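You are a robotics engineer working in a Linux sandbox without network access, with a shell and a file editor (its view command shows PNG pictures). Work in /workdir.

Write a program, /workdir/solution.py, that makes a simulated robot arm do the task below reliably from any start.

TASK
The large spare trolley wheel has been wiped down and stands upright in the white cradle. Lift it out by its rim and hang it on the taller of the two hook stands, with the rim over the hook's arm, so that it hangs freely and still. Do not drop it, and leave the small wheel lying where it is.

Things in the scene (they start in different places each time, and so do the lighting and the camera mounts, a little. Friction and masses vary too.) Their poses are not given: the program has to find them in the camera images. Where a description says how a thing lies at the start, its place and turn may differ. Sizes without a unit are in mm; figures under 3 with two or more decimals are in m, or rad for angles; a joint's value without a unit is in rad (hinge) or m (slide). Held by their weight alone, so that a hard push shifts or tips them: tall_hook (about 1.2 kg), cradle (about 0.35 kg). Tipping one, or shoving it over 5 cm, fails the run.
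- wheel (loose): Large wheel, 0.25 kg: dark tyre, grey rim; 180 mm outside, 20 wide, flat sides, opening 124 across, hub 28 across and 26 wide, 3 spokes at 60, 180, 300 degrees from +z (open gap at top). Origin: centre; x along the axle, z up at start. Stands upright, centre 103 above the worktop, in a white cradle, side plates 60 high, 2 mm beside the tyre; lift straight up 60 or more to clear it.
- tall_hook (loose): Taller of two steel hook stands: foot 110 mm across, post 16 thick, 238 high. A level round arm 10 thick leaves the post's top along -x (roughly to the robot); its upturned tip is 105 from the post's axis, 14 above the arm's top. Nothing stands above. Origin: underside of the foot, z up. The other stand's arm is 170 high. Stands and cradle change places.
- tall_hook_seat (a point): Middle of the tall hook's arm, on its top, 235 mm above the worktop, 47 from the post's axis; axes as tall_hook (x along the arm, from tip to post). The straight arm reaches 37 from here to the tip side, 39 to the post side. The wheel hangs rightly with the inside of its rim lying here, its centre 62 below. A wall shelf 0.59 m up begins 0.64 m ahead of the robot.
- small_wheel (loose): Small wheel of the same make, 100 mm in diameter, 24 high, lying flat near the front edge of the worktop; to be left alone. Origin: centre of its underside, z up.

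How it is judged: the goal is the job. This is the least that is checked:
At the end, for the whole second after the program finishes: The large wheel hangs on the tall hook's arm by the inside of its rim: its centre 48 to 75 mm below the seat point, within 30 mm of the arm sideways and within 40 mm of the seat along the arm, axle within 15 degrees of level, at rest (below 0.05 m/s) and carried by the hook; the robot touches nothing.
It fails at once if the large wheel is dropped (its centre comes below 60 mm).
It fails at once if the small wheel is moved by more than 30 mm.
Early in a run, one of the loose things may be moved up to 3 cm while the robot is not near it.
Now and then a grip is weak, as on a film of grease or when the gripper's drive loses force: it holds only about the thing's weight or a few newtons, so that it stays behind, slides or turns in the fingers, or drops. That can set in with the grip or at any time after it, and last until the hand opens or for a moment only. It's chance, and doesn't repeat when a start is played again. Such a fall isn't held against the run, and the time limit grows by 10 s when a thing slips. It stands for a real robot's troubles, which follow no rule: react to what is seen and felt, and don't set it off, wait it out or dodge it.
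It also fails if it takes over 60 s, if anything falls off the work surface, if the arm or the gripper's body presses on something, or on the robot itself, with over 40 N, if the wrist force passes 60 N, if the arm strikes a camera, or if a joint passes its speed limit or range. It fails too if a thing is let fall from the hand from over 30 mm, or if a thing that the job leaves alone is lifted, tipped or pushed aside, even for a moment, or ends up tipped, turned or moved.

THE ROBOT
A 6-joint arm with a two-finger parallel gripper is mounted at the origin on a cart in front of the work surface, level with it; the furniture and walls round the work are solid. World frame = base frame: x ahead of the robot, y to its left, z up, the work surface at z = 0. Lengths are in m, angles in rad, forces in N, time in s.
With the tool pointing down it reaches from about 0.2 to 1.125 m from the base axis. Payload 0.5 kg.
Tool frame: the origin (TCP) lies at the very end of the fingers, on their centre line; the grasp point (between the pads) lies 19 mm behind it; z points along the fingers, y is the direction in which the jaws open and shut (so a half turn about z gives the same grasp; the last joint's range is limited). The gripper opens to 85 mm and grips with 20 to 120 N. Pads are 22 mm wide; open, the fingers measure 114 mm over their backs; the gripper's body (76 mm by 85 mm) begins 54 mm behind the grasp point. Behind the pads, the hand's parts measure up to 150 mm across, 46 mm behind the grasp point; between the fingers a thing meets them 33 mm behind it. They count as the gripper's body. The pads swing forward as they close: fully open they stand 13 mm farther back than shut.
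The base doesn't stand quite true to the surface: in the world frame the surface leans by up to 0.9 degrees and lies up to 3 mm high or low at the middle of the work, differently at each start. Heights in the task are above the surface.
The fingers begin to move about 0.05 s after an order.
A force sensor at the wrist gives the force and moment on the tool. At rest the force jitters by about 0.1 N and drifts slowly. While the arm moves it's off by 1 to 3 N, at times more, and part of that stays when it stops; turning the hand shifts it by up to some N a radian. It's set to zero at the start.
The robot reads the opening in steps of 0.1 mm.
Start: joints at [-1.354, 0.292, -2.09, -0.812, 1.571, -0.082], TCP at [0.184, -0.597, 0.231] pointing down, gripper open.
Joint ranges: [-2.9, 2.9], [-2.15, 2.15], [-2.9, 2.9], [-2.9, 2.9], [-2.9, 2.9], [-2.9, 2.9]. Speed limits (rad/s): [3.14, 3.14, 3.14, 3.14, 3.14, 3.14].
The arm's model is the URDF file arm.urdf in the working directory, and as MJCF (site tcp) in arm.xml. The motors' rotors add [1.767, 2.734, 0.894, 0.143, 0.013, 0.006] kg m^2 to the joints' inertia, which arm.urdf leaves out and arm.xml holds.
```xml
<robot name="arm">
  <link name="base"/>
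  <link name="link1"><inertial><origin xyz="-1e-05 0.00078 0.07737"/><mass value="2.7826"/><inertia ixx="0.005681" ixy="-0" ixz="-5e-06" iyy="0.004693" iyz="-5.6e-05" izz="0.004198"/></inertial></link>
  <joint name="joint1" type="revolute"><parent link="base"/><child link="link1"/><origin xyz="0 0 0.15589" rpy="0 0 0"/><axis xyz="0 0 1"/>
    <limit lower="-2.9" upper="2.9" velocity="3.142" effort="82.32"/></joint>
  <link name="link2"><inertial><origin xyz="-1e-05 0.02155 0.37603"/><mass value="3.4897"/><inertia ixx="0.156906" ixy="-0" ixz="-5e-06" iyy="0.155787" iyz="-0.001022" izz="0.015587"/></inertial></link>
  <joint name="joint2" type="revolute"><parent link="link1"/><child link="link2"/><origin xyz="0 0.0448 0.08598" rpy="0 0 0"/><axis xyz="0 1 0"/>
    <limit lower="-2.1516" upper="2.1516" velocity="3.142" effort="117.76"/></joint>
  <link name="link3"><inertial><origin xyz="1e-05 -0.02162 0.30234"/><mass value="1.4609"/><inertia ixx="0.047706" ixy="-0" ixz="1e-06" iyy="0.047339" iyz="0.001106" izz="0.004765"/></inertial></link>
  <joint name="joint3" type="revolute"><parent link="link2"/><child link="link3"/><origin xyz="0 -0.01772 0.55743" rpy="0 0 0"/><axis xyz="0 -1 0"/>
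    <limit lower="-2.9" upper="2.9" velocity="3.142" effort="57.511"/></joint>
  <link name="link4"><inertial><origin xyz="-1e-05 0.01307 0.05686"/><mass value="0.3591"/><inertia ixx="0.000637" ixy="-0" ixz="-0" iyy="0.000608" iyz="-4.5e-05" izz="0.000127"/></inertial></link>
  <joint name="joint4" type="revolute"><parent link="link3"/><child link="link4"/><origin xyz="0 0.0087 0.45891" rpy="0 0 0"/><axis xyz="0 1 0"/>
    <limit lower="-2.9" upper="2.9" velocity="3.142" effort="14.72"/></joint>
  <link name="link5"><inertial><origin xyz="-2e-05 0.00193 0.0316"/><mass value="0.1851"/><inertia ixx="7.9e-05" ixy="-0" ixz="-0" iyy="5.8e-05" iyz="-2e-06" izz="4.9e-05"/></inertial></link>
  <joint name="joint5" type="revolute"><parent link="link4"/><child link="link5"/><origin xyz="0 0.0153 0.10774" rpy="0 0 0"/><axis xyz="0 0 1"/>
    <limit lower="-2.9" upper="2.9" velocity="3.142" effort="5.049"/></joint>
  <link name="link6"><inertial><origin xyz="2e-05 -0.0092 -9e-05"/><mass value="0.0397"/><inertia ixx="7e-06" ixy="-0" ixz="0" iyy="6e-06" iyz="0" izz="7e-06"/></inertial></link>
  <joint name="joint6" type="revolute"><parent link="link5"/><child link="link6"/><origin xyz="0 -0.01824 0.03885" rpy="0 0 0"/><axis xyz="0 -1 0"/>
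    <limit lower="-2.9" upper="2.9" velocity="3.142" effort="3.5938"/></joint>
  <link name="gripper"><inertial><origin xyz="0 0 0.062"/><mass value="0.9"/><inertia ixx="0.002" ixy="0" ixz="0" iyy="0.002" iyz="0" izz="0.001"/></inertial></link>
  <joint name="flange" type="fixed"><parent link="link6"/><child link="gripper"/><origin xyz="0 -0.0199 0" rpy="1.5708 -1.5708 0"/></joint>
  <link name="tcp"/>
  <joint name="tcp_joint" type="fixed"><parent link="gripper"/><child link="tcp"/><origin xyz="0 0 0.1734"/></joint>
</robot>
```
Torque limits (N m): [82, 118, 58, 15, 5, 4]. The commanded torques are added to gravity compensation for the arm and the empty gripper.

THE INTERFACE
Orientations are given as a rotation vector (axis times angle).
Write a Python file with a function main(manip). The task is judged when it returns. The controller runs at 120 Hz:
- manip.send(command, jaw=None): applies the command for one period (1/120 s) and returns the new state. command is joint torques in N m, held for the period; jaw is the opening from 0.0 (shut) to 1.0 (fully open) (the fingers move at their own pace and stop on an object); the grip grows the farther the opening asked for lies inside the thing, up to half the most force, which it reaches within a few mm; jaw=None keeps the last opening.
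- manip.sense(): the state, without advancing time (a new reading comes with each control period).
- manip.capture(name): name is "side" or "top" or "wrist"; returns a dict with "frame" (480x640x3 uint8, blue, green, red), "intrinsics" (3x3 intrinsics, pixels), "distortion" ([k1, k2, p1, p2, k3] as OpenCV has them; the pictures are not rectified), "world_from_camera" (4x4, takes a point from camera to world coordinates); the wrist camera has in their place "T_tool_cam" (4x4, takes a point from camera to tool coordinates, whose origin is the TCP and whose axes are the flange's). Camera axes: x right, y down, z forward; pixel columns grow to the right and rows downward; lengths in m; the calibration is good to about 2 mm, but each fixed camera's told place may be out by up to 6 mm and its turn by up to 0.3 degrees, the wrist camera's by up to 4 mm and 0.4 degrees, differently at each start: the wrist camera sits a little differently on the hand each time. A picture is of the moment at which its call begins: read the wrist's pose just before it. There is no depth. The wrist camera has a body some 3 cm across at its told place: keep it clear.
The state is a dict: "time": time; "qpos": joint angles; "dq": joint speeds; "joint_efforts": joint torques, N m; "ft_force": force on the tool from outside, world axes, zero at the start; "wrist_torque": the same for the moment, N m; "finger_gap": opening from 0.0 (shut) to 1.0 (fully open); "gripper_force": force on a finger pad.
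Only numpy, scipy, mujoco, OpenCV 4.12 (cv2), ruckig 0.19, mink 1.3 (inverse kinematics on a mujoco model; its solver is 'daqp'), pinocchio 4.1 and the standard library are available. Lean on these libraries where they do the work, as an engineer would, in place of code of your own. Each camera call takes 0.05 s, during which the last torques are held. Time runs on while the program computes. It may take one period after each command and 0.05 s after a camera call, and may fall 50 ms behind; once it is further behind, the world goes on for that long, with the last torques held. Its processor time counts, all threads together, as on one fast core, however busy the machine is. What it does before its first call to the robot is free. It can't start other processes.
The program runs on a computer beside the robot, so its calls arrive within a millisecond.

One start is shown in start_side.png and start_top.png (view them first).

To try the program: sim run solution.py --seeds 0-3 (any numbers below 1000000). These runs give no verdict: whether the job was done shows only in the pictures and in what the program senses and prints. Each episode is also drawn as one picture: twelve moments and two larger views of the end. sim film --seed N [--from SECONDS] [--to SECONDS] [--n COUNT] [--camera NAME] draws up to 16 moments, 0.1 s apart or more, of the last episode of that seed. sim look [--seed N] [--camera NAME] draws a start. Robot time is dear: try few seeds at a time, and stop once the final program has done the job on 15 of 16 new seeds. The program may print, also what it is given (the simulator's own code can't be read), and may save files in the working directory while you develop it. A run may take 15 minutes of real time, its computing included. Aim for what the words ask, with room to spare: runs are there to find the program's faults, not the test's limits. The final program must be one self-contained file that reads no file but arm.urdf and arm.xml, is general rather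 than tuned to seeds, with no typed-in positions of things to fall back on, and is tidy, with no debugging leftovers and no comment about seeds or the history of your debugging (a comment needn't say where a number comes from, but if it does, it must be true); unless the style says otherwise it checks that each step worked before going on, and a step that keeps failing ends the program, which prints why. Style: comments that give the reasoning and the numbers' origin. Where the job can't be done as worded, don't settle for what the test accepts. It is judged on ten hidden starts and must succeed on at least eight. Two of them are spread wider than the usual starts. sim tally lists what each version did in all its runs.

View /workdir/start_side.png

View /workdir/start_top.png

```bash
cd /workdir; ls -la; cat arm.xml; sim --help; nproc
```

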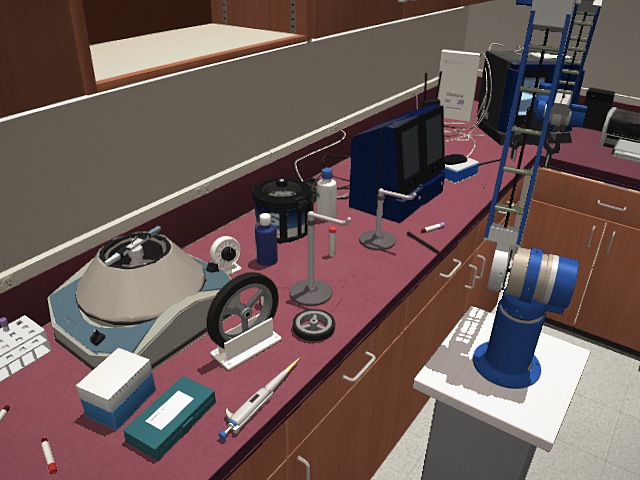

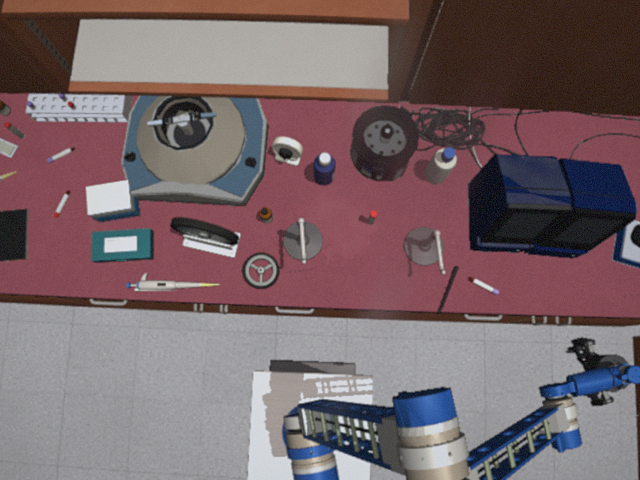

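```text
total 996
drwxr-xr-x  3 agent agent   4096 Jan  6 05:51 .
drwxr-xr-x 23 root  root    4096 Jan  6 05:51 ..
-rw-r--r--  1 agent agent   3021 Jan  1  1970 arm.urdf
-rw-r--r--  1 agent agent   2062 Jan  1  1970 arm.xml
drwxr-xr-x  2 agent agent   4096 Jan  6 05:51 pics
-rw-r--r--  1 agent agent 462904 Jan  1  1970 start_side.png
-rw-r--r--  1 agent agent 529970 Jan  1  1970 start_top.png
<mujoco model="arm">
  <compiler angle="radian" eulerseq="XYZ"/>
  <worldbody>
    <body name="link1" pos="0 0 0.15589" euler="0 0 0">
      <joint name="joint1" axis="0 0 1" range="-2.9 2.9" armature="1.77"/>
      <inertial pos="-1e-05 0.00078 0.07737" mass="2.7826" fullinertia="0.005681 0.004693 0.004198 -0 -5e-06 -5.6e-05"/>
      <body name="link2" pos="0 0.0448 0.08598" euler="0 0 0">
        <joint name="joint2" axis="0 1 0" range="-2.1516 2.1516" armature="2.73"/>
        <inertial pos="-1e-05 0.02155 0.37603" mass="3.4897" fullinertia="0.156906 0.155787 0.015587 -0 -5e-06 -0.001022"/>
        <body name="link3" pos="0 -0.01772 0.55743" euler="0 0 0">
          <joint name="joint3" axis="0 -1 0" range="-2.9 2.9" armature="0.894"/>
          <inertial pos="1e-05 -0.02162 0.30234" mass="1.4609" fullinertia="0.047706 0.047339 0.004765 -0 1e-06 0.001106"/>
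          <body name="link4" pos="0 0.0087 0.45891" euler="0 0 0">
            <joint name="joint4" axis="0 1 0" range="-2.9 2.9" armature="0.143"/>
            <inertial pos="-1e-05 0.01307 0.05686" mass="0.3591" fullinertia="0.000637 0.000608 0.000127 -0 -0 -4.5e-05"/>
            <body name="link5" pos="0 0.0153 0.10774" euler="0 0 0">
              <joint name="joint5" axis="0 0 1" range="-2.9 2.9" armature="0.0129"/>
              <inertial pos="-2e-05 0.00193 0.0316" mass="0.1851" fullinertia="7.9e-05 5.8e-05 4.9e-05 -0 -0 -2e-06"/>
              <body name="link6" pos="0 -0.01824 0.03885" euler="0 0 0">
                <joint name="joint6" axis="0 -1 0" range="-2.9 2.9" armature="0.00587"/>
                <inertial pos="2e-05 -0.0092 -9e-05" mass="0.0397" fullinertia="7e-06 6e-06 7e-06 -0 0 0"/>
                <body name="gripper" pos="0 -0.0199 0" euler="1.5708 -1.5708 0">
                  <inertial pos="0 0 0.062" mass="0.9" diaginertia="0.002 0.002 0.001"/>
                  <site name="tcp" pos="0 0 0.1734"/>
                </body>
              </body>
            </body>
          </body>
        </body>
      </body>
    </body>
  </worldbody>
</mujoco>usage: sim [-h] {run,look,film,tally} ...

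positional arguments:
  {run,look,film,tally}

options:
  -h, --help            show this help message and exit
4
```

```bash
cd /workdir; sim run --help; sim look --help; sim film --help; for s in 1 2 3 4 5 6; do sim look --seed $s; done; ls pics; cat arm.urdf | tail -8
```

```text
usage: sim run [-h] [--seeds SEEDS] [--film] program

positional arguments:
  program

options:
  -h, --help     show this help message and exit
  --seeds SEEDS
  --film
usage: sim look [-h] [--seed SEED] [--camera CAMERA]

options:
  -h, --help       show this help message and exit
  --seed SEED
  --camera CAMERA
usage: sim film [-h] [--seed SEED] [--from START] [--to STOP] [--n N]
                [--camera CAMERA]

options:
  -h, --help       show this help message and exit
  --seed SEED
  --from START
  --to STOP
  --n N
  --camera CAMERA
picture: /workdir/pics/look_1.png
picture: /workdir/pics/look_2.png
picture: /workdir/pics/look_3.png
picture: /workdir/pics/look_4.png
picture: /workdir/pics/look_5.png
picture: /workdir/pics/look_6.png
look_1.png
look_2.png
look_3.png
look_4.png
look_5.png
look_6.png
  <link name="link6"><inertial><origin xyz="2e-05 -0.0092 -9e-05"/><mass value="0.0397"/><inertia ixx="7e-06" ixy="-0" ixz="0" iyy="6e-06" iyz="0" izz="7e-06"/></inertial></link>
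  <joint name="joint6" type="revolute"><parent link="link5"/><child link="link6"/><origin xyz="0 -0.01824 0.03885" rpy="0 0 0"/><axis xyz="0 -1 0"/>
    <limit lower="-2.9" upper="2.9" velocity="3.142" effort="3.5938"/></joint>
  <link name="gripper"><inertial><origin xyz="0 0 0.062"/><mass value="0.9"/><inertia ixx="0.002" ixy="0" ixz="0" iyy="0.002" iyz="0" izz="0.001"/></inertial></link>
  <joint name="flange" type="fixed"><parent link="link6"/><child link="gripper"/><origin xyz="0 -0.0199 0" rpy="1.5708 -1.5708 0"/></joint>
  <link name="tcp"/>
  <joint name="tcp_joint" type="fixed"><parent link="gripper"/><child link="tcp"/><origin xyz="0 0 0.1734"/></joint>
</robot>
```

```bash
cd /workdir; for s in 1 2 3 4 5 6 7 8 9 10 11 12; do sim look --seed $s --camera top >/dev/null; done; ls pics; python -c "
import cv2;print(cv2.imread('pics/look_1.png').shape)"
```

View /workdir/pics/look_1.png

```text
look_1.png
look_10.png
look_11.png
look_12.png
look_13.png
look_14.png
look_15.png
look_16.png
look_17.png
look_18.png
look_2.png
look_3.png
look_4.png
look_5.png
look_6.png
look_7.png
look_8.png
look_9.png
(480, 640, 3)
```

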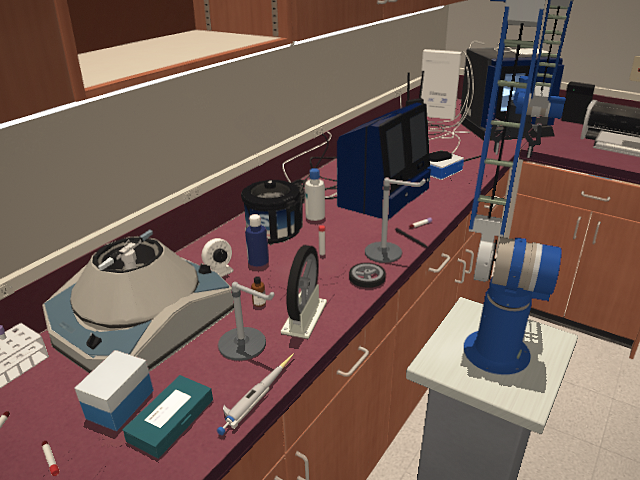

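```bash
cd /workdir; python -c "
import cv2,numpy as np
ims=[cv2.resize(cv2.imread(f'pics/look_{i}.png')[130:330,130:510],None,fx=1.6,fy=1.6,interpolation=cv2.INTER_CUBIC) for i in range(7,19)]
cv2.imwrite('m.png',np.vstack([np.hstack(ims[i:i+3]) for i in range(0,12,3)]))
ims=[cv2.resize(cv2.imread(f'pics/look_{i}.png')[140:400,160:470],None,fx=2,fy=2,interpolation=cv2.INTER_CUBIC) for i in range(1,7)]
cv2.imwrite('m2.png',np.vstack([np.hstack(ims[i:i+3]) for i in range(0,6,3)]))
"; sim look --seed 1 --camera wrist
```

View /workdir/m.png

View /workdir/m2.png

View /workdir/pics/look_19.png

```text
picture: /workdir/pics/look_19.png
```

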